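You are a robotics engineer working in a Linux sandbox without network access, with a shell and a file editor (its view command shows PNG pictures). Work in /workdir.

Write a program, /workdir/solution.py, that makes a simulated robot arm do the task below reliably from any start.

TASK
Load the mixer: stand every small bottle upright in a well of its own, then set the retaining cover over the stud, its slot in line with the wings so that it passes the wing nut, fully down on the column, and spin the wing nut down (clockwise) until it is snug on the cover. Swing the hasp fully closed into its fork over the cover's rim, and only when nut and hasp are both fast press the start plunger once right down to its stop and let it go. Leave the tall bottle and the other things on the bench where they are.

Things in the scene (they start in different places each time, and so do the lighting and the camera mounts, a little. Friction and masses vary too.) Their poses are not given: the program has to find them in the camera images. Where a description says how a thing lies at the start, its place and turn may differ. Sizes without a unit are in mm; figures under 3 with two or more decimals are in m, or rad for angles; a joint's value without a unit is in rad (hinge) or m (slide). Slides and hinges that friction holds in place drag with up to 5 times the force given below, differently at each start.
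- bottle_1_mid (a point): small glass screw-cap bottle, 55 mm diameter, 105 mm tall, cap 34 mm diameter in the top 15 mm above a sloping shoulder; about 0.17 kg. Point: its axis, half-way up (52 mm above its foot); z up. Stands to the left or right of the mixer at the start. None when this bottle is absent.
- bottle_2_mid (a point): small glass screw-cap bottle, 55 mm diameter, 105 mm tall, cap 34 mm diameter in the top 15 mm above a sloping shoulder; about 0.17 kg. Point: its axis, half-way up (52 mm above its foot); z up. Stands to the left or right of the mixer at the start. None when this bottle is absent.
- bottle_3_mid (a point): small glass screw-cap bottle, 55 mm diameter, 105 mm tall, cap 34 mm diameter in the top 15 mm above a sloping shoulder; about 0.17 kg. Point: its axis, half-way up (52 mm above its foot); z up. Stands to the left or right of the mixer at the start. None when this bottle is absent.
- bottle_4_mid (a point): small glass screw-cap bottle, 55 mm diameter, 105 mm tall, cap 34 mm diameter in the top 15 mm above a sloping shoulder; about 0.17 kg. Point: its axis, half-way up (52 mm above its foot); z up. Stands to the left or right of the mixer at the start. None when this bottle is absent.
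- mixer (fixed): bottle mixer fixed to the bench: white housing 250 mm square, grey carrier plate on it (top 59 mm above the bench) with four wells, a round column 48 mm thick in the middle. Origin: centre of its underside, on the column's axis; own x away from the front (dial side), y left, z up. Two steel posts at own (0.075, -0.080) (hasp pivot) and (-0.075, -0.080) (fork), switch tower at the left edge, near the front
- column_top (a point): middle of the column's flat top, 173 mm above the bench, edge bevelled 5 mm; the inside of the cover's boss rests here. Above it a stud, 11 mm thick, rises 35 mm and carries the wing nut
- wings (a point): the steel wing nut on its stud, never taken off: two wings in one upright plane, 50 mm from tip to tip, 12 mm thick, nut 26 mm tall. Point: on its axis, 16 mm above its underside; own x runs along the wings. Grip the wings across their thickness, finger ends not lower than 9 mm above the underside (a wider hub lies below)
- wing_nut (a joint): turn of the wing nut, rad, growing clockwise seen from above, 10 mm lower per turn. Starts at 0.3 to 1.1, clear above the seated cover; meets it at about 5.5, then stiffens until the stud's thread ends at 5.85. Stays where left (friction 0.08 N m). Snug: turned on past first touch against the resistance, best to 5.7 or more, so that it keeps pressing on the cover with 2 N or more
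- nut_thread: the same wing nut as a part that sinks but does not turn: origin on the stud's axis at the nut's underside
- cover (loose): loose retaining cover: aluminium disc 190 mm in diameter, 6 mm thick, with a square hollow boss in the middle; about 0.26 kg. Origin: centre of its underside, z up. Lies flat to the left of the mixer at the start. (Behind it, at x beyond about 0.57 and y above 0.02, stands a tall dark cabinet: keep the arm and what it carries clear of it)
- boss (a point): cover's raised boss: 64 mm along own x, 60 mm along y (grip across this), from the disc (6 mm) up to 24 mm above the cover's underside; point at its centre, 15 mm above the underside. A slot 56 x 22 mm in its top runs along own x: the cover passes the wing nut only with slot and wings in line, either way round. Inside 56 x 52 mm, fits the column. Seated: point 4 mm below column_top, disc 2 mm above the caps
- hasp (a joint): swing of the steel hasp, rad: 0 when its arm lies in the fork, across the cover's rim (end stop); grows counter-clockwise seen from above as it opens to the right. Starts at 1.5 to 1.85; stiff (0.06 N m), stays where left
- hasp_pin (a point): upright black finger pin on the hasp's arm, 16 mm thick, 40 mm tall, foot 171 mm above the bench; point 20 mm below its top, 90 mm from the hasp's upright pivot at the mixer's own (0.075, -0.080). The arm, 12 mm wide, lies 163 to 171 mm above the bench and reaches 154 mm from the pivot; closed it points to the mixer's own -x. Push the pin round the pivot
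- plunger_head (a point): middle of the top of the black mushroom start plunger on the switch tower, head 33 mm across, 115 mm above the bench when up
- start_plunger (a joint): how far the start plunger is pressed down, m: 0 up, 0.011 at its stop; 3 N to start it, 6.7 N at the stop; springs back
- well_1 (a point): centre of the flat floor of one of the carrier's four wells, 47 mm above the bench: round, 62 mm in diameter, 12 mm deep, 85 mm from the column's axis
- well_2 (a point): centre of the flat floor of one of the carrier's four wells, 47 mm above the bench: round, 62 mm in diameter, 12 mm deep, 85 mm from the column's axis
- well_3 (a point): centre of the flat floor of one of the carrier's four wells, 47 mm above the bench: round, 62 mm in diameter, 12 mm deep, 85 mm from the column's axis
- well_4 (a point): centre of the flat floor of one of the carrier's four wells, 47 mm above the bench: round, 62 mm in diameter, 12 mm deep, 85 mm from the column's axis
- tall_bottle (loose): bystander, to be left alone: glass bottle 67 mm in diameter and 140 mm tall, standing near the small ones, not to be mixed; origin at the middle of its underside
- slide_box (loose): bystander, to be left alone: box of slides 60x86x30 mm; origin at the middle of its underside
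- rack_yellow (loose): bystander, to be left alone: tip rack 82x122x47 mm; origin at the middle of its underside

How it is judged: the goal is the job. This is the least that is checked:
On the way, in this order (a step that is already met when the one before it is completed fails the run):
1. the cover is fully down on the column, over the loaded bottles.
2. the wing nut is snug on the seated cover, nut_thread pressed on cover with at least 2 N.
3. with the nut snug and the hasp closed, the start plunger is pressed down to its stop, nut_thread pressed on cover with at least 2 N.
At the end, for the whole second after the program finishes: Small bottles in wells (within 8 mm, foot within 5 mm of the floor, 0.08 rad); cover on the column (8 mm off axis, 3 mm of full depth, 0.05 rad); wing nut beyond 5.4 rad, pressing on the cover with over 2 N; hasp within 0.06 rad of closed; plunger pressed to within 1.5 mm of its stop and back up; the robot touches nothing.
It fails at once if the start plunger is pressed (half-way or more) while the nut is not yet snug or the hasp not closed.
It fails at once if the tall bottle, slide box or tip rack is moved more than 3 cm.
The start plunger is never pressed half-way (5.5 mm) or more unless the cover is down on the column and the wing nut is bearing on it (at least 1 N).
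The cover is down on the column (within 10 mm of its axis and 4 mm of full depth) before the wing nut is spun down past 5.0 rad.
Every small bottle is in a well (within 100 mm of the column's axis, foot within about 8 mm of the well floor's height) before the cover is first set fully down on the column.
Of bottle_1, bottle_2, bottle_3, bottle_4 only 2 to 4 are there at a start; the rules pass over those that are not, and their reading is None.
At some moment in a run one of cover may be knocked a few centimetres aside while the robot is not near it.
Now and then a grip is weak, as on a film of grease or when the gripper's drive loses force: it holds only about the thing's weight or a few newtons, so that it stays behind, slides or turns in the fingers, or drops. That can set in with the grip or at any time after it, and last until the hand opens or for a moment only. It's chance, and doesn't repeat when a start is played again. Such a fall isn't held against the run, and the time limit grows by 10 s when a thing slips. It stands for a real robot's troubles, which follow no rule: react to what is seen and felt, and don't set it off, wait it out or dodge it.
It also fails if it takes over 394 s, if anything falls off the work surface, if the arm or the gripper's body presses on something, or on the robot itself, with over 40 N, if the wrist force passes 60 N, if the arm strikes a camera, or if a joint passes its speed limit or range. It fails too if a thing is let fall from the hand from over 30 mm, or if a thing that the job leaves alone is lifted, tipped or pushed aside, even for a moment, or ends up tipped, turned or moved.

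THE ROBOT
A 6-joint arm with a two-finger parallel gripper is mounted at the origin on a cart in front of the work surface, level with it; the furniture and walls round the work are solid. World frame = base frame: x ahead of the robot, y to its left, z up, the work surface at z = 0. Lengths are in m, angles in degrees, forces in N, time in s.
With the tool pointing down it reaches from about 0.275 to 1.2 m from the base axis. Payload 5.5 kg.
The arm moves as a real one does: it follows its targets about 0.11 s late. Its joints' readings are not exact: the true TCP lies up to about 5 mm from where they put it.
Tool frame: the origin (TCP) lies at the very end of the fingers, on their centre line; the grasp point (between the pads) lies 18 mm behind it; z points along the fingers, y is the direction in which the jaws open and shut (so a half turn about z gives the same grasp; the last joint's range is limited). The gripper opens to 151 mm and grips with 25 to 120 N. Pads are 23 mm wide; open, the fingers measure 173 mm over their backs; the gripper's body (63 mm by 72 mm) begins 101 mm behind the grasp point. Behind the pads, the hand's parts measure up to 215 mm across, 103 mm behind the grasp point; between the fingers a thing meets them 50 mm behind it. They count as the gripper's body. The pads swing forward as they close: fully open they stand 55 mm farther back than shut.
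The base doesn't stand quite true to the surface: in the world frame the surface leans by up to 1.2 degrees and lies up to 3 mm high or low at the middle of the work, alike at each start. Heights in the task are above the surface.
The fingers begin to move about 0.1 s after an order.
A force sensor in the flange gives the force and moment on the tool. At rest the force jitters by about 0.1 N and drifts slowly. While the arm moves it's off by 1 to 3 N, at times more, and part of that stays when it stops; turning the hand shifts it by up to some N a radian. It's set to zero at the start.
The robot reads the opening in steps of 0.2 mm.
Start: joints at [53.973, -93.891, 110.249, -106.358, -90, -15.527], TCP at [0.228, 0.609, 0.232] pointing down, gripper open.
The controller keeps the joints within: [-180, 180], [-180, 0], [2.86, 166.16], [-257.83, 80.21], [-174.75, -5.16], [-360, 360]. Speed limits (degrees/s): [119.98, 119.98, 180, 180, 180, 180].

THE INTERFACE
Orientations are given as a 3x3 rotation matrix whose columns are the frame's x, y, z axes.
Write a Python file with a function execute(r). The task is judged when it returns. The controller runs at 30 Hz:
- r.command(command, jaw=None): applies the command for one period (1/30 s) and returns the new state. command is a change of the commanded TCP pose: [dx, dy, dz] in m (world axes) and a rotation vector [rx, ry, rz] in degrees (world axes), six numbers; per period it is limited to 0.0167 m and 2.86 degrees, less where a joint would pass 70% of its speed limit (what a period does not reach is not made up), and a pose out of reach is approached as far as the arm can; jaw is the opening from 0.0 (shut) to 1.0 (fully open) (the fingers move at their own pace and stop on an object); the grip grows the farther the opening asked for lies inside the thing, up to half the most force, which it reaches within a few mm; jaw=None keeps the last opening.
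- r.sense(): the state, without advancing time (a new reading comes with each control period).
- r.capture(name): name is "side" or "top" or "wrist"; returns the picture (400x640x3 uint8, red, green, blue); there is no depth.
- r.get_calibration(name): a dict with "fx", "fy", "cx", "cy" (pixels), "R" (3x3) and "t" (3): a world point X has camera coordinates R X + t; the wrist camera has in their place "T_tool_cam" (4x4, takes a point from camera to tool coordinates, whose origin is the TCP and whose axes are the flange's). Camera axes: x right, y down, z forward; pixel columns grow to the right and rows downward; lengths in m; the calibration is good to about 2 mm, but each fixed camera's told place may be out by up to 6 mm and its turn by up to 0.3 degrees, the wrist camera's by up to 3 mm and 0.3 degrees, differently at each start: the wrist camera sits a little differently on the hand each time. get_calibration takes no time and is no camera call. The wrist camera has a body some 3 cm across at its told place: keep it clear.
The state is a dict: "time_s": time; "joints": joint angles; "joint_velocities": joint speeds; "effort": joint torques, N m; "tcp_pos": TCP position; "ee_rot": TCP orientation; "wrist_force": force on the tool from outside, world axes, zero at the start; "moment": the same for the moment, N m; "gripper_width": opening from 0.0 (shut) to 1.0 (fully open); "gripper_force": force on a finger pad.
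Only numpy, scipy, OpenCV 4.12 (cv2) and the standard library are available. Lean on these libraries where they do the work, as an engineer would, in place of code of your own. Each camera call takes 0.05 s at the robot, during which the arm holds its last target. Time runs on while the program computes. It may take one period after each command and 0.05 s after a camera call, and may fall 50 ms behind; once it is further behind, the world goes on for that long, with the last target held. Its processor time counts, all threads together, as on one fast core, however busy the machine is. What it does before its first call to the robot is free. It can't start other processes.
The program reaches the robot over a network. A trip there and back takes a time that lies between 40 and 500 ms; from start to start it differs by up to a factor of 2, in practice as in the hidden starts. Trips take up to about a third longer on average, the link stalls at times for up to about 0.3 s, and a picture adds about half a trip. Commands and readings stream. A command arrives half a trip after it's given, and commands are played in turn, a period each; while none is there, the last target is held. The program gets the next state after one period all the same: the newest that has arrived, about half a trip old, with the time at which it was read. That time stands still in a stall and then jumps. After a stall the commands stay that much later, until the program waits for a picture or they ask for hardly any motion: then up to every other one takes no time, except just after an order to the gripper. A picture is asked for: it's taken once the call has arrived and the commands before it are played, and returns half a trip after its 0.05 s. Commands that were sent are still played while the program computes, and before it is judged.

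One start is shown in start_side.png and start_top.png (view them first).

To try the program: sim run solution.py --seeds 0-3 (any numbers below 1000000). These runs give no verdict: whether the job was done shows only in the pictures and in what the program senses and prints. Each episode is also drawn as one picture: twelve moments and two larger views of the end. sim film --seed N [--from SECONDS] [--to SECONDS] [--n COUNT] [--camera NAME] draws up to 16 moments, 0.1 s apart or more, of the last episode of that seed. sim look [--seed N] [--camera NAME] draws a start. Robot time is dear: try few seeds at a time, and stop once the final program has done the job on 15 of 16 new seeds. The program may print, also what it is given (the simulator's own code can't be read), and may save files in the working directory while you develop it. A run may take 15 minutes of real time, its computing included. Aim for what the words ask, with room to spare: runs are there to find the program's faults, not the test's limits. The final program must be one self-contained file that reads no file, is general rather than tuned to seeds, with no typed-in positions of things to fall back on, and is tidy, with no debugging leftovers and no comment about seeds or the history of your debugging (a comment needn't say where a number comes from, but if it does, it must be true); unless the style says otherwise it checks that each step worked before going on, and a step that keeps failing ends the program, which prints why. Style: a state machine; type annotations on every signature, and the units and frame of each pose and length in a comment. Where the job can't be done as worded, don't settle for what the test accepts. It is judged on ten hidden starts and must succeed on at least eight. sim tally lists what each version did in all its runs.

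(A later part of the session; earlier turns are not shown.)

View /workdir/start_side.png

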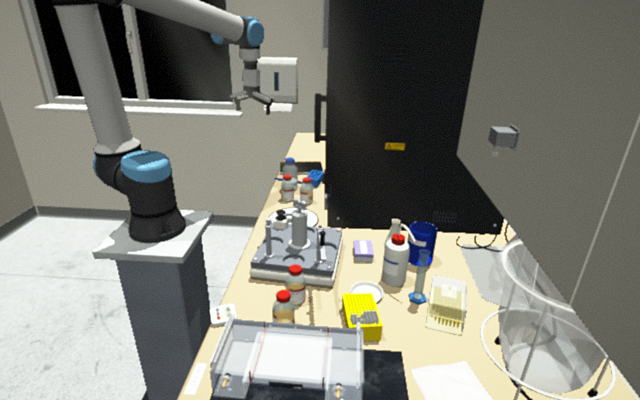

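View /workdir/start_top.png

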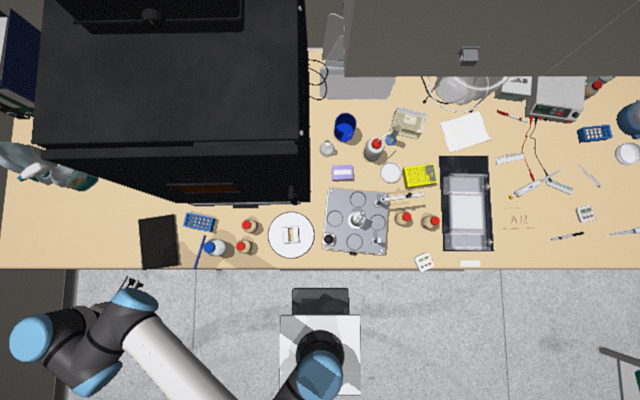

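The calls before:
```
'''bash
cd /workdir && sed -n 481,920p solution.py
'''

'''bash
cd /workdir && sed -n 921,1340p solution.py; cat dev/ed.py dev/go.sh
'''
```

```text
        if 0.2 < sine < 1:
            slope = max(np.arcsin(sine) - np.arctan2(BOTTLE_RADIUS, CAP_MID), 0.0)     # rad
            for yaw in range(0, 360, 2):
                outline = placed(flat_pose(cap, yaw) @ pose((0, 0, 0), (0, -slope, 0)), LYING_BOTTLE)
                support = np.mean([edge_support(field, *view.outline(outline))
                                   for view, field in zip(views, fields)])
                trials.append((support, yaw, float(np.degrees(slope))))
    support, yaw, slope = max(trials, default=(0.0, 0, 0.0))
    print("fallen", cap, support, yaw, slope)  # DEV
    if support < 0.2:
        raise StepFailed("cannot tell how a fallen bottle lies")
    return cap, yaw, slope


def fit_cover(views: list[View], rough: Array, spread: Vector,
              reaches: Vector = (8, 4, 2, 2)) -> Array:
    """Pose of the cover (bench), from a rough one known to +-spread (3 x m, 3 x rad)."""
    outline = np.vstack([COVER_RIM, COVER_SLOT, COVER_BOSS])
    polarity = np.where(np.arange(len(outline)) < len(COVER_RIM), -1, 0)
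    x, on_edge = fit_outline(lambda v: (views, placed(rough @ pose(v[:3], v[3:]), outline)),
                             np.zeros(6), np.asarray(spread), reaches, polarity)
    if on_edge[:len(COVER_RIM)].mean() < 0.35:
        raise StepFailed("the cover's outline does not fit the wrist pictures")
    return rough @ pose(x[:3], x[3:])


def find_cover(views: list[View], near: Array) -> Array:
    """Pose (bench) of the cover, lying roughly level some centimetres from a point (m, bench)."""
    rough, _ = match_outline(views[0], COVER_RIM, near[2], near[:2] - 0.08, near[:2] + 0.08,
                             [0.0], 0.002)
    x, _ = fit_outline(lambda v: (views, placed(rough @ pose(v[:3], (*v[3:], 0)), COVER_RIM)),
                       np.zeros(5), np.array([0.02] * 3 + [0.1] * 2), (20, 10, 5, 2),
                       np.full(len(COVER_RIM), -1))
    disc = rough @ pose(x[:3], (*x[3:], 0))
    fields = [edge_field(view.image) for view in views]
    boss = np.vstack([COVER_SLOT, COVER_BOSS])
    turned = max((disc @ flat_pose((0, 0, 0), yaw) for yaw in range(-90, 90, 2)), key=lambda trial: sum(
        edge_support(field, *view.outline(placed(trial, boss))) for view, field in zip(views, fields)))
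    return fit_cover(views, turned, [0.005] * 3 + [0.03, 0.03, 0.05], (4, 2, 2))


# ------------------------------------------------------------------------------------ planning

def plan_route(start: Array, goal: Array, discs: Array) -> Array | None:
    """A smooth route (N x 2, m, bench) for a bottle between discs (x, y, radius), if any."""
    cell = 0.004
    points = grid(np.minimum(np.minimum(start, goal) - 0.08, -0.2),
                  np.maximum(np.maximum(start, goal) + 0.08, 0.12), 0.0, cell)[..., :2]
    index = np.arange(points[..., 0].size).reshape(points.shape[:2])
    points = points.reshape(-1, 2)
    reach = np.minimum(discs[:, 2] + BOTTLE_RADIUS,     # a bottle may start close to a disc
                       np.linalg.norm(discs[:, :2] - start, axis=1) - 0.008)
    gap = (cdist(points, discs[:, :2]) - reach).min(axis=1)
    near_bench_edge = np.maximum(-HOUSING_HALF - points[:, 0], 0) / 0.01
    cost = 1 + (0.02 / np.maximum(gap, 0.0005)) ** 2 + near_bench_edge
    a = np.concatenate([part.ravel() for part in
                        (index[1:], index[:, 1:], index[1:, 1:], index[1:, :-1])])
    b = np.concatenate([part.ravel() for part in
                        (index[:-1], index[:, :-1], index[:-1, :-1], index[:-1, 1:])])
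    weights = (cost[a] + cost[b]) * np.linalg.norm(points[a] - points[b], axis=1)
    first, last = cdist([start, goal], points).argmin(axis=1)
    _, previous = dijkstra(sparse.csr_matrix((weights, (a, b)), shape=(len(points),) * 2),
                           directed=False, indices=last, return_predecessors=True)
    nodes = [first]
    while nodes[-1] != last:
        nodes.append(previous[nodes[-1]])
    if gap[nodes].min() < 0.004:
        return None
    route = np.vstack([[start] * 8, points[nodes], [goal] * 8])
    return ndimage.gaussian_filter1d(route, 2, axis=0, mode="nearest")


def clearest_yaw(xy: Array, discs: Array) -> float:
    """Yaw at which the half-open hand over xy (m, bench) is clearest of discs (x, y, radius),
    with its camera on the robot's side."""
    def merit(yaw: float) -> float:
        hand = xy + np.outer(np.linspace(-0.04, 0.04, 9), direction(yaw + 90)[:2])
        gaps = np.linalg.norm(hand[:, None] - discs[:, :2], axis=2) - discs[:, 2]
        return min(gaps.min(), 0.05) - 1e-5 * abs(yaw + 180)

    return max(np.arange(-255.0, -100.0, 5.0), key=merit)


def inward_yaw(xy: Array) -> float:
    """Yaw that turns the camera from xy (m, bench) to the column, and the jaws across that line."""
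    return nearest_angle(heading(-xy), -170)


def hand_clearance(hand: Array, bench: Array) -> float:
    """Least gap (m) to the mixer and the cabinet of the hand, opened for the cover's boss, at a
    leaning_pose (bench). The bench frame's own pose is given in the world."""
    balls = np.array([(x, y, z, 0.0) for x in (-0.02, 0.02) for y, z in
                      ((-0.072, 0.06), (0.072, 0.06), (-0.052, 0.13), (0.052, 0.13))]
                     + [(0, 0, z, 0.045) for z in (0.16, 0.2, 0.24)]
                     + [(0, 0, z, 0.05) for z in (0.29, 0.34, 0.39)])   # m, over the TCP; radius
    centres, radii = transform(hand, balls[:, :3]), balls[:, 3]
    world = transform(bench, centres)
    mixer = np.hypot(housing_gap(centres[:, :2]), np.maximum(centres[:, 2] - COVER_SEAT_Z, 0))
    cabinet = np.linalg.norm(np.maximum(CABINET_CORNER - world[:, :2], 0), axis=1)
    handle = np.hypot(np.linalg.norm(world[:, :2] - HANDLE, axis=1),
                      np.maximum(HANDLE_Z - world[:, 2], 0)) - HANDLE_RADIUS
    return float((np.min([mixer, cabinet, handle], axis=0) - radii).min())


# ----------------------------------------------------------------------------------------- arm

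class Arm:
    """Moves, grips, feels and looks, all in the working frame, over a link with delay."""

    def __init__(self, robot: Any) -> None:
        self.robot = robot
        self.state = robot.sense()
        self.frame = np.eye(4)                              # working frame's pose, world
        self.mount = np.array(robot.get_calibration("wrist")["T_tool_cam"])  # camera pose, tool
        self.sent = self.tool()                             # last commanded tool pose, world
        self.target = self.sent[:3, 3].copy()               # commanded TCP, m, working frame
        self.yaw = heading(self.sent[:3, 0])                # commanded yaw, degrees
        self.lean = np.zeros(2)                             # commanded tip: xy rotation, degrees
        self.jaw = 1.0                                      # commanded opening, 0..1
        self.rest_readings: list[Array] = []                # yaw, force and moment, hand empty
        self.bias = np.zeros((3, 6))                        # reading = [1, cos, sin] @ bias

    def set_frame(self, frame: Array) -> None:
        """Work from now on in a frame whose pose is given in the present one."""
        self.target = transform(np.linalg.inv(frame), self.target)
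        self.yaw -= heading(frame[:3, 0])
        self.frame = self.frame @ frame

    def tool(self) -> Array:
        """Measured pose of the tool, working frame."""
        measured = pose(self.state["tcp_pos"])
        measured[:3, :3] = self.state["ee_rot"]
        return np.linalg.inv(self.frame) @ measured

    def position(self) -> Array:
        """Measured TCP, m, working frame."""
        return self.tool()[:3, 3]

    def opening(self) -> float:
        """Measured opening of the jaws, m."""
        return self.state["gripper_width"] * JAW_MAX

    def holds(self) -> bool:
        """Whether something keeps the jaws from closing as far as ordered."""
        return self.opening() - self.jaw * JAW_MAX > 0.0035

    def reading(self) -> tuple[Array, Array]:
        """The terms of the force sensor's bias, which turns with the hand, and its raw reading."""
        x_axis = self.state["ee_rot"][:, 0]
        return (np.array([1.0, x_axis[0], x_axis[1]]),
                np.append(self.state["wrist_force"], self.state["moment"]))

    def learn_bias(self) -> None:
        """Refit the force sensor's bias, with the empty hand at rest."""
        self.rest_readings.append(np.concatenate(self.reading()))
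        data = np.array(self.rest_readings)
        self.bias = np.linalg.lstsq(data[:, :3], data[:, 3:], rcond=1e-2)[0]

    def wrench(self) -> Array:
        """Force (N) and moment (N m) on the tool, working frame's axes."""
        terms, raw = self.reading()
        return ((raw - terms @ self.bias).reshape(2, 3) @ self.frame[:3, :3]).ravel()

    def step(self, target: Array, yaw: float) -> None:
        """Command a TCP (m, working frame) and a yaw, at the present lean, for one period."""
        wanted = self.frame @ leaning_pose(target, yaw, self.lean) @ np.diag([1.0, -1.0, -1.0, 1.0])
        turn = Rotation.from_matrix(wanted[:3, :3] @ self.sent[:3, :3].T).as_rotvec(degrees=True)
        self.state = self.robot.command([*(wanted[:3, 3] - self.sent[:3, 3]), *turn], self.jaw)
        self.sent, self.target, self.yaw = wanted, np.array(target), yaw

    def hold(self, seconds: float) -> Array:
        """Keep still. Returns the mean wrench of the last readings."""
        wrenches = []
        for _ in range(max(round(seconds / PERIOD), 1)):
            self.step(self.target, self.yaw)
            wrenches.append(self.wrench())
        return np.mean(wrenches[-5:], axis=0)

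    def settle(self) -> None:
        """Wait until the free arm has come to rest at its target."""
        for _ in range(round(2.5 / PERIOD)):
            turn = Rotation.from_matrix(self.sent[:3, :3] @ self.state["ee_rot"].T).magnitude()
            if (np.linalg.norm(self.position() - self.target) < 0.001 and turn < 0.003
                    and np.abs(self.state["joint_velocities"]).max() < 0.4):
                return
            self.step(self.target, self.yaw)
        self.sent = self.frame @ self.tool()    # commands were cut short: go on from where it is
        self.target, self.lean = self.position(), lean_towards(-self.tool()[:3, 2])
        self.yaw = nearest_angle(heading(self.tool()[:3, 0]), self.yaw)
        raise StepFailed("the arm did not reach its target")

    def follow(self, route: Array, speed: float = 0.3, watch: Watch = None,
               lean: Vector | None = None) -> None:
        """Go smoothly through a route (N x 4: m, working frame, and yaw) at up to speed (m/s),
        coming to a lean on the way and calling watch each period."""
        route = np.vstack([np.append(self.target, self.yaw), route])
        leans = np.linspace(self.lean, self.lean if lean is None else lean, len(route))
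        route = np.hstack([route, leans])
        legs = np.diff(route, axis=0)
        times = np.append(0, np.cumsum(np.maximum(
            np.linalg.norm(legs[:, :3], axis=1) / speed,
            np.linalg.norm(legs[:, 3:] / (72, 30, 30), axis=1))))      # degrees per second
        ticks = np.linspace(0, times[-1], int(times[-1] / PERIOD) + 2)
        for time in ndimage.uniform_filter1d(np.pad(ticks, 6, mode="edge"), 13, mode="nearest")[1:]:
            point = np.array([np.interp(time, times, column) for column in route.T])
            advance, self.lean = point[:3] - self.target, point[4:]
            self.step(point[:3], point[3])
            if -self.wrench()[:3] @ advance > 20 * np.linalg.norm(advance) > 1e-4:
                self.back_off()
                raise StepFailed("the hand ran into something")
            if watch:
                watch()

    def back_off(self) -> None:
        """Take the target back to where the hand was last read to be."""
        for target in np.linspace(self.target, self.position(), 12)[1:]:
            self.step(target, self.yaw)

    def move(self, target: Vector, yaw: float | None = None, speed: float = 0.3,
             watch: Watch = None, lean: Vector | None = None) -> None:
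        """Go straight to a TCP (m, working frame), a yaw and a lean."""
        self.follow(np.append(target, self.yaw if yaw is None else yaw)[None], speed, watch, lean)

    def in_lane(self, point: Array) -> Array:
        """A point (m, working frame), drawn back if it is too near the cabinet for the hand."""
        world = transform(self.frame, point)
        if world[1] > LANE_Y[0]:
            world[0] = min(world[0], LANE_X if world[1] < LANE_Y[1] else CABINET_CORNER[0] - 0.05)
        return at(transform(np.linalg.inv(self.frame), world), point[2])

    def rise(self, z: float = TRAVEL_Z, watch: Watch = None) -> None:
        """Go up to a TCP height (m, working frame), unless already there, and stand upright."""
        z = max(z, self.target[2])
        if z > self.target[2] + 0.001 or self.lean.any():
            points = (at(self.target, min(self.target[2] + 0.03, z)), self.in_lane(at(self.target, z)))
            self.follow(np.array([(*point, self.yaw) for point in points]), 0.25, watch, (0, 0))

    def travel(self, target: Array, yaw: float, load_radius: float = 0.0,
               watch: Watch = None) -> None:
        """Go up to a TCP's height (m, working frame) and across to it, passing the cabinet in the
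        lane, with room for a load (m). The camera never swings round in front of the cabinet."""
        self.rise(target[2], watch)
        start, end = transform(self.frame, [self.target, target])
        route = []
        for y in sorted((LANE_Y[0] - load_radius, LANE_Y[1]), reverse=bool(end[1] < start[1])):
            if min(start[1], end[1]) < y < max(start[1], end[1]):
                gate = transform(np.linalg.inv(self.frame), (min(LANE_X, max(start[0], end[0])), y, 0))
                route.append((*at(gate, target[2]), yaw if end[1] > start[1] else self.yaw))
        self.follow(np.array(route + [(*target, yaw)]), watch=watch)

    def order_jaw(self, opening: float) -> None:
        """Order an opening (m), which the fingers reach during the next moves."""
        self.jaw = float(np.clip(opening / JAW_MAX, 0, 1))

    def set_jaw(self, opening: float) -> float:
        """Order an opening (m), wait for the fingers to stop, and return the opening reached."""
        self.order_jaw(opening)
        first = self.opening()
        for _ in range(14):
            before, then = self.opening(), self.state["time_s"]
            self.hold(0.13)
            still = abs(self.opening() - before) < 3e-4 and self.state["time_s"] > then + 0.08
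            if abs(self.opening() - opening) < 6e-4 or (still and abs(before - first) > 0.002):
                break
        return self.opening()

    def grip(self, width: float, thing: str) -> Callable[[], None]:
        """Close firmly on a thing of a width (m), and return a check that it is still held. The
        pads swing forward as they give, so the hand backs off in step."""
        self.settle()
        start, axis = self.target, leaning_pose((0, 0, 0), 0, self.lean)[:3, 2]
        self.set_jaw(width + 0.004)
        for opening in np.linspace(width + 0.004, width - PAD_GIVE, 12):
            self.order_jaw(opening)
            self.step(start + max(finger_setback(width) - finger_setback(opening), 0) * axis, self.yaw)
        self.order_jaw(width - 0.012)
        for _ in range(round(1.5 / PERIOD)):
            self.step(self.target, self.yaw)
            if self.state["gripper_force"] > 50 and self.holds():
                break
        else:
            raise StepFailed(f"no firm grip on the {thing}")

        def watch() -> None:
            if not -PAD_GIVE - 0.0032 < self.opening() - width < 0.002:
                raise StepFailed(f"the {thing} has slipped")

        watch()
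        return watch

    def pinch(self, width: float, force: float) -> Callable[[], None]:
        """Close on a thing of about a width (m) until a pad feels a light force (N). Returns the
        regulator that keeps it so, to be called each period."""
        def regulate() -> None:
            lack = np.clip(force - self.state["gripper_force"], -force, force)
            self.order_jaw(self.jaw * JAW_MAX - 7e-5 * lack * PERIOD)

        self.set_jaw(width + 0.003)
        self.order_jaw(width)
        for _ in range(round(12 / PERIOD)):
            regulate()
            self.step(self.target, self.yaw)
            if 0.8 < self.state["gripper_force"] / force < 1.2:
                return regulate
        raise StepFailed("no light hold could be found")

    def press(self, along: Array, distance: float, force: float, lead: float = 0.0006) -> bool:
        """Feel along a direction (working frame) for up to distance (m); True if it met force (N).
        The arm is stiff, so the target never leads the last reading by more than lead (m): that
        bounds the force however late the readings are."""
        self.settle()
        zero = self.hold(0.17)
        start, goal, hits = self.target, 0.0, 0
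        for _ in range(round((3 + 1.5 * distance / lead) / PERIOD)):
            reached = (self.position() - start) @ along
            hits = hits + 1 if (zero - self.wrench())[:3] @ along > force else 0
            if hits >= 2:
                self.step(start + reached * along, self.yaw)
                return True
            if reached > distance - 2e-4:
                return False
            goal = max(goal, min(goal + lead / 6, reached + lead, distance))
            self.step(start + goal * along, self.yaw)
        raise StepFailed("the hand makes no headway")

    def look(self, name: str = "wrist") -> View:
        """Take a picture once the arm is at rest."""
        self.settle()
        image = cv2.GaussianBlur(self.robot.capture(name).astype(np.float32), (0, 0), 0.6)
        self.state = self.robot.sense()
        told = self.robot.get_calibration(name)
        if name == "wrist":
            carrier, mount = self.tool(), self.mount
        else:
            carrier, mount = np.linalg.inv(self.frame), pose(-told["R"].T @ told["t"])
            mount[:3, :3] = told["R"].T
        return View(image, np.array([told["fx"], told["fy"]]), np.array([told["cx"], told["cy"]]),
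                    carrier, mount)


# --------------------------------------------------------------------------------------- the job

class State(Enum):
    SURVEY = auto()
    GAUGE_HEIGHT = auto()
    SQUARE_NUT = auto()
    WIDEN_HASP = auto()
    PICK_BOTTLE = auto()
    STAND_BOTTLE_UP = auto()
    PLACE_BOTTLE = auto()
    COUNT_BOTTLES = auto()
    SEEK_COVER = auto()
    PICK_COVER = auto()
    PLACE_COVER = auto()
    TIGHTEN_NUT = auto()
    CLOSE_HASP = auto()
    PRESS_PLUNGER = auto()
    DONE = auto()


class Job:
    """The state machine. Each state's method returns the next state or raises StepFailed."""

    def __init__(self, robot: Any) -> None:
        self.arm = Arm(robot)
        self.failures: Counter[State] = Counter()
        self.park = self.arm.target.copy()      # m, world: the start, out of the top camera's way
        self.top_fix = np.eye(4)                # correction of the top camera's pose, bench
        self.bottles: list[Array] = []          # caps still to be loaded, next first; m, bench
        self.bottle_count = 0
        self.filled: set[str] = set()           # names of the wells that hold a bottle
        self.tall = np.zeros(2)                 # the tall bottle's axis; xy, m, bench
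        self.cover = np.eye(4)                  # last known pose, bench
        self.plunger = np.zeros(2)              # xy, m, bench
        self.hasp = 0.0                         # swing, degrees
        self.nut = 0.0                          # turn, degrees
        self.nut_drag: list[float] = []         # N m: readings while the nut spins free
        self.watch: Watch = None                # checks the present grip

    def run(self) -> None:
        """Run the states. One that fails goes on at its recovery state, or is repeated if it
        still has its load in the hand; one that keeps failing ends the job."""
        table = {
            State.SURVEY: (self.survey, State.SURVEY),
            State.GAUGE_HEIGHT: (self.gauge_height, State.GAUGE_HEIGHT),
            State.SQUARE_NUT: (self.square_nut, State.SQUARE_NUT),
            State.WIDEN_HASP: (self.widen_hasp, State.WIDEN_HASP),
            State.PICK_BOTTLE: (self.pick_bottle, State.COUNT_BOTTLES),
            State.STAND_BOTTLE_UP: (self.stand_bottle_up, State.COUNT_BOTTLES),
            State.PLACE_BOTTLE: (self.place_bottle, State.COUNT_BOTTLES),
            State.COUNT_BOTTLES: (self.count_bottles, State.COUNT_BOTTLES),
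            State.SEEK_COVER: (self.seek_cover, State.SEEK_COVER),
            State.PICK_COVER: (self.pick_cover, State.SEEK_COVER),
            State.PLACE_COVER: (self.place_cover, State.SEEK_COVER),
            State.TIGHTEN_NUT: (self.tighten_nut, State.TIGHTEN_NUT),
            State.CLOSE_HASP: (self.close_hasp, State.CLOSE_HASP),
            State.PRESS_PLUNGER: (self.press_plunger, None),    # to be pressed once only
        }
        state = State.SURVEY
        while state is not State.DONE:
            now = self.arm.state["time_s"]
            if now > TIME_LIMIT + 10 * self.failures.total():
                print(f"Giving up before {state.name}: out of time")
                return
            print(f"{now:6.1f} s  {state.name}")
            action, recovery = table[state]
            try:
                following = action()
                self.failures[state] = 0
            except StepFailed as reason:
                self.failures[state] += 1
                if self.failures[state] >= MAX_TRIES or recovery is None:
                    print(f"Giving up in {state.name}: {reason}")
                    return
                print(f"          failed: {reason}")
                self.arm.hold(0.5)
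                loaded = state in (State.PLACE_BOTTLE, State.PLACE_COVER) and self.arm.holds()
                following = state if loaded else recovery
            state = following
        print("Mixer loaded, fastened and started.")

    # ---- what is known of the scene

    def look_from_above(self, opening: float) -> View:
        """Let go to an opening (m), stand aside and take the top camera's view, corrected to agree
        with the wrist camera about the mixer."""
        arm = self.arm
        arm.set_jaw(opening)
        arm.travel(at(transform(np.linalg.inv(arm.frame), self.park), TRAVEL_Z), -180)
        view = arm.look("top")
        return replace(view, carrier=self.top_fix @ view.carrier)

    def obstacles(self, low: bool) -> Array:
        """Discs (x, y, radius; m, bench) round what the hand must miss while it holds a cap, and,
        if low, round what only a carried bottle can hit."""
        to_bench = np.linalg.inv(self.arm.frame)
        discs = [(0, 0, 0.026), (*HASP_PIVOT, 0.012), (*FORK, 0.016),
                 (*self.tall, TALL_RADIUS + 0.004), (*transform(to_bench, at(HANDLE, 0))[:2], 0.045)]
        discs += [(*hasp_point(self.hasp, r), 0.01) for r in np.linspace(0, HASP_LENGTH, 12)]
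        discs += [(*transform(to_bench, at(CABINET_CORNER + offset, 0))[:2], 0.02)
```

```text
                  for d in np.arange(0.0, 0.6, 0.02) for offset in ((d, 0), (0, d))]
        if low:
            discs += [(*self.plunger, 0.028)]
            discs += [(*cap[:2], BOTTLE_RADIUS + 0.004) for cap in self.bottles[1:]]
            discs += [(*WELLS[name], BOTTLE_RADIUS + 0.002) for name in self.filled]
        return np.array(discs)

    def next_well(self) -> str:
        """A well for the next bottle that leaves the others a way in from their side."""
        sides = ["left" if cap[1] > 0 else "right" for cap in self.bottles]
        own, other = sides[0], "right" if sides[0] == "left" else "left"
        if sides.count(own) == 1:
            order = (own, "back", "front", other)
        elif sides.count(own) < len(WELLS):
            order = ("back", "front", other, own)
        else:
            order = (other, "back", "front", own)
        return next(name for name in order if name not in self.filled)

    def after_bottle(self, cap: Array) -> State | None:
        """If a cap centre (m, bench) is that of a bottle standing in a well, book the bottle as
        loaded and return the state that follows."""
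        for name, xy in WELLS.items():
            if np.linalg.norm(cap[:2] - xy) < 0.006 and abs(cap[2] - CAP_MID - WELL_FLOOR_Z) < 0.005:
                self.filled.add(name)
                self.bottles.pop(0)
                return State.PICK_BOTTLE if self.bottles else State.COUNT_BOTTLES
        return None

    def free_spot(self, xy: Array) -> Array:
        """The place nearest to xy (m, bench) from which the cover can be lifted straight up."""
        spots = grid(xy - 0.1, xy + 0.101, 0.0, 0.002).reshape(-1, 3)
        to_cabinet = np.maximum(CABINET_CORNER - transform(self.arm.frame, spots)[:, :2], 0)
        gaps = [housing_gap(spots[:, :2]), np.linalg.norm(to_cabinet, axis=1) - 0.002,
                np.linalg.norm(spots[:, :2] - self.tall, axis=1) - TALL_RADIUS - 0.005]
        lack = np.maximum(COVER_RADIUS + 0.01 - np.min(gaps, axis=0), 0)
        return spots[(np.linalg.norm(spots[:, :2] - xy, axis=1) + 5 * lack).argmin(), :2]

    def choose_cover_grip(self) -> tuple[float, float, float]:
        """How to grip the boss: turn from the slot (degrees), shift towards the camera's side (m)
        and lean that way (degrees). The plain grip if there is room, else the roomiest."""
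        slot = heading(self.cover[:3, 0])

        def clearance(grip: tuple[float, float, float]) -> float:
            hand = self.cover @ flat_pose((0, 0, 0), grip[0]) @ pose(
                (grip[1], 0, 0), (0, np.radians(grip[2]), 0))
            return hand_clearance(hand, self.arm.frame)

        plain = (nearest_angle(slot, -180, 180) - slot, 0.0, 0.0)
        if clearance(plain) > 0.008 or self.cover[2, 3] > PLATE_Z:
            return plain
        turns = [turn for turn in np.arange(-450, 1, 90) if -310 < slot + turn < -120]
        return max(((turn, 0.016, lean) for turn in turns for lean in (0, 8, 16)),
                   key=lambda grip: min(clearance(grip), 0.015) - 1e-4 * grip[2])

    # ---- states

    def survey(self) -> State:
        """Find everything from above, then measure the mixer all round with the wrist camera."""
        arm = self.arm
        if self.failures[State.SURVEY]:
            arm.travel(at(self.park, TRAVEL_Z), -180)
        top = arm.look("top")
        seen = find_mixer(top)
        arm.learn_bias()
        arm.move((LANE_X - 0.1, LANE_Y[1], TRAVEL_Z), -170)
        views, turn = [], heading(seen[:3, 0])
        for x, y, yaw in ((-0.06, 0.1, -180), (0, -0.12, -180), (0, 0, -270), (0, 0, -180),
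                          (0, 0, -90), (0, 0, 0)):
            arm.move(transform(seen, (x, y, TRAVEL_Z)), turn + yaw)
            views.append(arm.look())
            arm.learn_bias()
        rough = [match_outline(view, MIXER_TOP, 0.0, seen[:2, 3] - 0.03, seen[:2, 3] + 0.03,
                               turn + np.arange(-3, 4), 0.002)[0] for view in views]
        mixer, mount = fit_mixer(views, flat_pose(np.median([m[:3, 3] for m in rough], axis=0),
                                                  np.median([heading(m[:3, 0]) for m in rough])))
        to_bench = np.linalg.inv(mixer)
        views = [replace(view, carrier=to_bench @ view.carrier, mount=mount) for view in views]
        self.plunger = find_plunger(views)
        self.hasp = measure_hasp(views)
        self.nut = measure_nut(views, NUT_START[0] - 5, NUT_START[1] + 5)

        plate = transform(to_bench, top.on_plane(top.project(transform(seen, PLATE_Z * UP)),
                                                 mixer[2, 3] + PLATE_Z))
        self.top_fix = pose(at(-plate, 0))
        top = replace(top, carrier=self.top_fix @ to_bench)
        self.tall = find_tall_bottle(top, mixer)
        self.bottles = find_small_bottles(top, mixer)
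        self.bottle_count = len(self.bottles)
        if not 2 <= self.bottle_count <= len(WELLS):
            raise StepFailed(f"{self.bottle_count} small bottles are to be seen")
        arm.mount = mount
        arm.set_frame(mixer)
        return State.GAUGE_HEIGHT

    def gauge_height(self) -> State:
        """Touch a well's floor: pictures cannot tell how far up the hand the camera sits."""
        arm, well = self.arm, WELLS["front"]
        arm.order_jaw(0.0)
        arm.travel(at(well, TRAVEL_Z), inward_yaw(well))
        arm.move(at(well, WELL_FLOOR_Z + 0.0075))
        if not arm.press(DOWN, 0.014, 3.0):
            raise StepFailed("the well's floor was not felt")
        error = arm.position()[2] - WELL_FLOOR_Z
        arm.set_frame(pose(error * UP))
        arm.mount = pose(-error * UP) @ arm.mount
        return State.SQUARE_NUT

    def grip_nut(self) -> None:
        """Close the jaws on the wings, which turns them exactly into line with the hand."""
        arm = self.arm
        arm.set_jaw(NUT_OPENING) if arm.holds() else arm.order_jaw(NUT_OPENING)
        arm.travel(TRAVEL_Z * UP, -self.nut)
        arm.move((nut_underside(self.nut) + NUT_GRIP) * UP, speed=0.1)
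        self.watch = arm.grip(WING_THICKNESS, "wing nut")

    def square_nut(self) -> State:
        """Grip the nut once, so that its turn is known closely when the slot must pass it."""
        self.grip_nut()
        self.arm.set_jaw(NUT_OPENING)
        hasp = [hasp_point(self.hasp, r) for r in np.linspace(0, HASP_LENGTH, 20)]
        crowded = cdist(hasp, np.array(self.bottles)[:, :2]).min() < 0.048
        return State.WIDEN_HASP if crowded and self.hasp < HASP_WIDE - 3 else State.PICK_BOTTLE

    def push_hasp(self, swing: float) -> None:
        """Straddle the hasp's pin and push it round the pivot to a swing (degrees)."""
        arm, z, gap = self.arm, PIN_TOP_Z - 0.024, 0.032
        arm.order_jaw(gap)
        arm.travel(at(hasp_point(self.hasp, PIN_ARM), TRAVEL_Z), self.hasp - 180)
        self.hasp = measure_hasp([arm.look()])
        arm.move(at(hasp_point(self.hasp, PIN_ARM), TRAVEL_Z), self.hasp - 180)
        arm.move(at(arm.target, z), speed=0.08)
        lead = np.sign(swing - self.hasp) * np.degrees((gap / 2 - PIN_RADIUS) / PIN_ARM)
        arm.follow(np.array([(*hasp_point(angle, PIN_ARM), z, angle - 180)
                             for angle in np.linspace(self.hasp, swing + lead, 40)]), 0.06)

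    def leave_hasp(self, pushed: float) -> None:
        """Ease off the pin, last pushed open (+1) or shut (-1), go up and see the hasp's swing."""
        arm = self.arm
        arm.move(arm.target - 0.006 * pushed * direction(arm.yaw + 90), speed=0.05)
        arm.rise()
        self.hasp = measure_hasp([arm.look()])

    def widen_hasp(self) -> State:
        """Swing the hasp farther open, to make room for the hand at a bottle beside it."""
        self.push_hasp(HASP_WIDE)
        self.leave_hasp(+1)
        print("hasp", self.hasp)  # DEV
        if self.hasp < HASP_WIDE - 5:
            raise StepFailed("the hasp did not open")
        return State.PICK_BOTTLE

    def pick_bottle(self) -> State:
        """Measure the next bottle's cap from above and from close by, and grip it."""
        arm, cap = self.arm, self.bottles[0]
        arm.order_jaw(CAP_OPENING)
        arm.travel(arm.in_lane(at(cap, TRAVEL_Z)), clearest_yaw(cap[:2], self.obstacles(low=False)))
        view = arm.look()
        cap, upright = fit_cap(view, cap_near(view, cap, 0.05))
        if not upright:
            return State.STAND_BOTTLE_UP
        if following := self.after_bottle(cap):
            return following
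        arm.move(cap + 0.035 * UP)
        view = arm.look()
        cap, upright = fit_cap(view, cap_near(view, cap, 0.015))
        if not upright:
            raise StepFailed("a cap's outline does not fit the wrist picture")
        self.bottles[0] = cap
        arm.move(cap + (CAP_GRIP - CAP_MID - finger_setback(CAP_DIAMETER)) * UP, speed=0.1)
        self.watch = arm.grip(CAP_DIAMETER, "bottle")
        return State.PLACE_BOTTLE

    def stand_bottle_up(self) -> State:
        """Pinch a fallen bottle's cap so lightly that it can turn between the pads, and swing the
        bottle up about the edge of its foot."""
        arm, cap, opening = self.arm, at(self.bottles[0], 0.05), 0.046
        arm.order_jaw(opening)
        views = []
        for aside in (0.08, -0.08):
            arm.travel(arm.in_lane(at(cap + (-0.02, aside, 0), TRAVEL_Z)), -180)
            views.append(arm.look())
        cap, axis, slope = find_fallen_bottle(views, cap)
        arm.travel(arm.in_lane(at(cap, TRAVEL_Z)), nearest_angle(axis, -180, 180))
        arm.move(cap + 0.06 * UP, speed=0.15)
        cap, axis, slope = find_fallen_bottle(views + [arm.look()], cap)

        arm_of_cap = np.array([CAP_MID, 0, BOTTLE_RADIUS])          # m, from the edge of the foot
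        arc = np.array([Rotation.from_euler("yz", (-angle, axis), degrees=True).apply(arm_of_cap)
                        for angle in np.linspace(slope, 88, 30)])
        arc += cap - arc[0]
        pinched = arc + 0.005 * direction(axis) + (0.005 + finger_setback(CAP_DIAMETER)) * DOWN
        if np.linalg.norm(pinched[:, :2] - self.tall, axis=1).min() < TALL_RADIUS + 0.05:
            raise StepFailed("a fallen bottle lies too near the tall one")
        arm.move(pinched[0] + 0.025 * UP, nearest_angle(axis, arm.yaw, 180), 0.03)
        if arm.press(DOWN, 0.025, 4.0, 0.0009):
            raise StepFailed("there is no room for the fingers at a fallen bottle's cap")
        regulate = arm.pinch(CAP_DIAMETER, 2.5)
        arm.follow(np.array([(*arm.in_lane(point), arm.yaw) for point in pinched]), 0.04, regulate)
        arm.hold(0.8)
        arm.set_jaw(CAP_OPENING)
        arm.move(arm.target + 0.05 * UP)
        view = arm.look()
        self.bottles[0], upright = fit_cap(view, cap_near(view, arm.in_lane(arc[-1]), 0.035))
        if not upright:
            raise StepFailed("the fallen bottle did not stand up")
        return State.PICK_BOTTLE

    def carry_bottle(self, well: Array, grip_z: float) -> None:
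        """Bring the held bottle over a well (xy, m, bench): low between the obstacles, where a slip
        does least harm, or over them if there is no way between. The TCP is grip_z (m) over its foot."""
        arm = self.arm
        arm.move(at(arm.target, CARRY_Z + grip_z), speed=0.15, watch=self.watch)
        route = plan_route(arm.target[:2], well, self.obstacles(low=True))
        if route is None:
            arm.travel(at(well, HOVER_Z + grip_z), inward_yaw(well), watch=self.watch)
            arm.move(at(well, CARRY_Z + grip_z), speed=0.15, watch=self.watch)
            return
        yaws = np.unwrap([heading(-xy) for xy in route], period=360)
        middle = (yaws[0] + yaws[-1]) / 2
        yaws += nearest_angle(middle, -170) - middle
        entry = int((np.linalg.norm(route, axis=1) < 0.15).argmax())
        yaws[:entry] = np.linspace(arm.yaw, yaws[entry], entry)
        arm.follow(np.column_stack([route, np.full(len(route), CARRY_Z + grip_z), yaws]), 0.16,
                   self.watch)

    def place_bottle(self) -> State:
        """Carry the bottle to a well, feel it down to the floor, let go and see that it stands."""
        arm, well = self.arm, WELLS[self.next_well()]
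        grip_z = CAP_GRIP - held_setback(CAP_DIAMETER)
        self.carry_bottle(well, grip_z)
        view = arm.look()
        expected = arm.position() + (CAP_MID - grip_z) * UP
        ray = cap_near(view, expected, 0.02) - view.camera[:3, 3]
        slide = expected[2] - view.camera[2, 3] - ray[2] * (
            np.linalg.norm(expected[:2] - view.camera[:2, 3]) / np.linalg.norm(ray[:2]))
        grip_z += float(np.clip(slide, 0, 0.011))       # it may have slid down between the pads
        tries = self.failures[State.PLACE_BOTTLE]
        nudge = 0.003 * direction(90 * tries)[:2] * (tries > 1)
        arm.move(at(well + nudge, PLATE_Z + 0.0025 + grip_z), speed=0.05, watch=self.watch)
        touched = arm.press(DOWN, 0.02, 3.0, 0.0007)
        print("slide", slide, "foot", arm.position()[2] - grip_z, arm.opening())  # DEV
        if touched and arm.position()[2] - grip_z > (WELL_FLOOR_Z + PLATE_Z) / 2 + 0.002:
            raise StepFailed("the bottle met the well's rim")
        arm.set_jaw(CAP_OPENING)
        arm.rise(WELL_FLOOR_Z + CAP_MID + 0.045)
        view = arm.look()
        cap, _ = fit_cap(view, cap_near(view, at(well, WELL_FLOOR_Z + CAP_MID), 0.01))
        print("in well", cap - at(well, WELL_FLOOR_Z + CAP_MID))  # DEV
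        if following := self.after_bottle(cap):
            return following
        raise StepFailed("the bottle does not stand in its well")

    def count_bottles(self) -> State:
        """See from above which bottles are in wells and where the others are."""
        top = self.look_from_above(CAP_OPENING)
        self.bottles = find_small_bottles(top, self.arm.frame)
        for name in sorted(self.filled):
            seen_at = top.on_plane(top.project(at(WELLS[name], WELL_FLOOR_Z + CAP_MID)), CAP_MID)
            others = [cap for cap in self.bottles if np.linalg.norm(cap - seen_at) > 0.014]
            if len(others) == len(self.bottles):
                self.filled.remove(name)
            self.bottles = others
        if not self.bottle_count <= len(self.filled) + len(self.bottles) <= len(WELLS):
            raise StepFailed(f"{len(self.filled) + len(self.bottles)} of {self.bottle_count} "
                             "bottles are to be seen")
        return State.PICK_BOTTLE if self.bottles else State.SEEK_COVER

    def seek_cover(self) -> State:
        """Find the cover from above: on the bench, or on the mixer if it has slipped there."""
        top = self.look_from_above(BOSS_OPENING)
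        low, high = WORK_LOW - self.arm.frame[:2, 3], WORK_HIGH - self.arm.frame[:2, 3]
        self.cover, support = max((match_outline(top, COVER_RIM, z, low, high, [0], 0.003)
                                   for z in (0.0, COVER_SEAT_Z, COVER_ON_NUT_Z)),
                                  key=lambda match: match[1])
        print("cover from above", self.cover[:3, 3], support)  # DEV
        if support < 0.25:
            raise StepFailed("the cover is not to be seen from above")
        return State.PICK_COVER

    def pick_cover(self) -> State:
        """Measure the cover, grip its boss and slide it clear. If it was knocked too far under the
        housing or the cabinet for the plain grip, draw it out by another and begin again."""
        arm, near = self.arm, self.cover[:3, 3]
        views, look_z = [], max(TRAVEL_Z, near[2] + 0.12)
        for offset in ((-0.03, 0.09), (0.0, 0.01)):
            arm.travel(arm.in_lane(at(near[:2] + offset, look_z)), -180)
            views.insert(0, arm.look())
        self.cover = find_cover(views, near)
        if is_seated(self.cover):
            return State.TIGHTEN_NUT
        turn, shift, lean = self.choose_cover_grip()
        width = 2 * BOSS_HALF[1 - round(turn / 90) % 2]
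        on_bench = self.cover[2, 3] < 0.004

        def approach(height: float, speed: float) -> None:
            """Bring the finger ends to a height (m) over the cover's underside."""
            hand = self.cover @ flat_pose((0, 0, 0), turn) @ pose(
                (shift, 0, height + 0.0115 * np.sin(np.radians(lean))), (0, np.radians(lean), 0))
            tip = lean_towards(hand[:3, 2])
            yaw = heading(leaning_pose((0, 0, 0), 0, -tip)[:3, :3] @ hand[:3, 0])
            arm.move(transform(hand, finger_setback(width) * DOWN), nearest_angle(yaw, arm.yaw),
                     speed, lean=tip)

        arm.travel(arm.in_lane(at(self.cover[:3, 3] + shift * direction(heading(self.cover[:3, 0]) + turn), look_z)),
                   heading(self.cover[:3, 0]) + turn)
        approach(0.065, 0.25)
        self.cover = fit_cover(views + [arm.look()], self.cover, [0.004] * 3 + [0.02] * 3, (4, 2, 2))
        print("cover", self.cover[:3, 3], self.cover[:3, 2], arm.yaw, turn, shift, lean)  # DEV
        approach(BOSS_GRIP, 0.08)
        self.watch = arm.grip(width, "cover")
        if on_bench:
            slide = at(self.free_spot(self.cover[:2, 3]) - self.cover[:2, 3], 0)
            arm.move(arm.target + 0.001 * UP, watch=self.watch)
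            arm.move(arm.target + slide, speed=0.04, watch=self.watch)
            self.cover[:3, 3] += slide
        if not shift:
            return State.PLACE_COVER
        arm.set_jaw(BOSS_OPENING)
        return State.PICK_COVER

    def place_cover(self) -> State:
        """Bring the slot over the wings, see how the cover sits in the hand, feel it down past the
        nut onto the column, let go and see that it is seated."""
        arm = self.arm
        grip_z = BOSS_GRIP - held_setback(2 * BOSS_HALF[1])
        yaw = -self.nut - 180
        arm.travel((HOVER_Z + grip_z) * UP, yaw, COVER_RADIUS, self.watch)
        held = fit_cover([arm.look()], flat_pose(HOVER_Z * UP, yaw),
                         [0.004, 0.001, 0.006, 0.02, 0.06, 0.01], (14, 7, 3, 2))
        print("held", held[:3, 3], held[:3, 2])  # DEV
        lean = -lean_towards(held[:3, 2])
        to_tcp = transform(leaning_pose((0, 0, 0), 0, lean), arm.position() - held[:3, 3])
        # Heights of the underside (m) between which it is felt: the slot meets the wings, the boss
        # meets the hub and the column, and the cover meets its seat. In between it runs free.
        for high, low, speed in ((0.198, 0.189, 0.05), (0.177, 0.165, 0.012), (0.156, 0.148, 0.012)):
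            arm.move(high * UP + to_tcp, speed=speed, watch=self.watch, lean=lean)
            if arm.press(DOWN, high - low, 6.0):
                break
        print("seat", arm.position()[2] - to_tcp[2])  # DEV
        if arm.position()[2] - to_tcp[2] > COVER_SEAT_Z + 0.011:
            raise StepFailed("the cover caught on the way down")
        arm.set_jaw(BOSS_OPENING)
        arm.rise()
        self.cover = fit_cover([arm.look()], flat_pose(COVER_SEAT_Z * UP, yaw), [0.004] * 3 + [0.03] * 3)
        print("seated", self.cover[:3, 3], self.cover[:3, 2])  # DEV
        if not is_seated(self.cover):
            raise StepFailed("the cover is not fully down")
        return State.TIGHTEN_NUT

    def tighten_nut(self) -> State:
        """Spin the nut down in one sweep of the wrist, and check its resistance and its turn."""
        arm = self.arm
        self.grip_nut()
        while self.nut < NUT_SNUG:
            free = self.nut < NUT_TOUCH - 5
            self.nut += PERIOD * (45 if free else 10)
            arm.step((nut_underside(self.nut) + NUT_GRIP) * UP, -self.nut)
            wrench = arm.wrench()
            if free:
                self.nut_drag.append(wrench[5])
            if arm.opening() > WING_THICKNESS + 0.002 or np.linalg.norm(wrench[:3]) > 35:
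                self.nut = -nearest_angle(heading(arm.tool()[:3, 0]), arm.yaw) - 10
                raise StepFailed("the nut does not turn with the hand")
            if wrench[5] > 1.2:
                break
        resistance = arm.hold(1.0)[5] - np.median(self.nut_drag)
        arm.set_jaw(NUT_OPENING)
        arm.rise()
        seen = measure_nut([arm.look()], self.nut - 60, self.nut + 20)
        print("nut", self.nut, seen, resistance, np.median(self.nut_drag))  # DEV
        if resistance < 0.15 or seen < NUT_SNUG - 8:
            self.nut = min(self.nut, seen) - 3
            raise StepFailed("the nut is not snug")
        return State.CLOSE_HASP

    def close_hasp(self) -> State:
        """Push the hasp nearly shut, feel for the fork's stop and see that it is closed."""
        self.push_hasp(1.5)
        stopped = self.arm.press(direction(90), 0.012, 6.0, 0.0012)
        self.leave_hasp(-1)
        print("hasp", stopped, self.hasp)  # DEV
        if not stopped or self.hasp > 2.0:
            raise StepFailed("the hasp is not closed")
        return State.PRESS_PLUNGER

    def press_plunger(self) -> State:
        """Press the plunger with the shut fingers until its stop is felt, and let it go."""
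        arm = self.arm
        bottom = PLUNGER_TOP_Z - PLUNGER_STROKE
        arm.order_jaw(0.0)
        arm.travel(at(self.plunger, TRAVEL_Z), inward_yaw(self.plunger))
        arm.move(at(self.plunger, PLUNGER_TOP_Z + 0.004), speed=0.15)
        arm.move(at(self.plunger, bottom + 0.003), speed=0.012)
        stopped = arm.press(DOWN, 0.007, 5.0, 0.0008)
        depth = arm.position()[2]
        print("plunger", stopped, depth)  # DEV
        arm.move(at(self.plunger, PLUNGER_TOP_Z + 0.004), speed=0.03)
        arm.rise()
        arm.settle()
        if not stopped or depth > bottom + 0.002:
            raise StepFailed("the plunger's stop was not felt where it should be")
        return State.DONE


def execute(r: Any) -> None:
    """Entry point."""
    Job(r).run()
import re
class Ed:
    def __init__(s): s.t=open('/workdir/solution.py').read()
    def rep(s,a,b):
        assert s.t.count(a)==1,(s.t.count(a),a); s.t=s.t.replace(a,b)
    def fn(s,name,new):
        m=re.search(r'^( *)def '+name+r'\(',s.t,re.M); ind=len(m.group(1))
        e=re.compile(r'\n\n+(?= {0,%d}\S)'%ind).search(s.t,m.start())
        s.t=s.t[:m.start()]+new.strip('\n')+s.t[e.start():]
    def save(s): open('/workdir/solution.py','w').write(s.t)
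#!/bin/bash
# usage: go.sh [hookfile] seed...
cd /workdir; H=/dev/null; [ -f "$1" ] && { H=$1; shift; }
for s in "$@"; do ( cat solution.py dev/wrap.txt $H > dev/r$s.py; echo "_TAG='$s'" >> dev/r$s.py; sim run dev/r$s.py --seeds $s > dev/logs/$s.txt 2>&1; rm dev/r$s.py ) & 
 while [ $(jobs -r | wc -l) -ge 4 ]; do sleep 1; done; done; wait
for s in "$@"; do cat dev/logs/$s.txt; done
```

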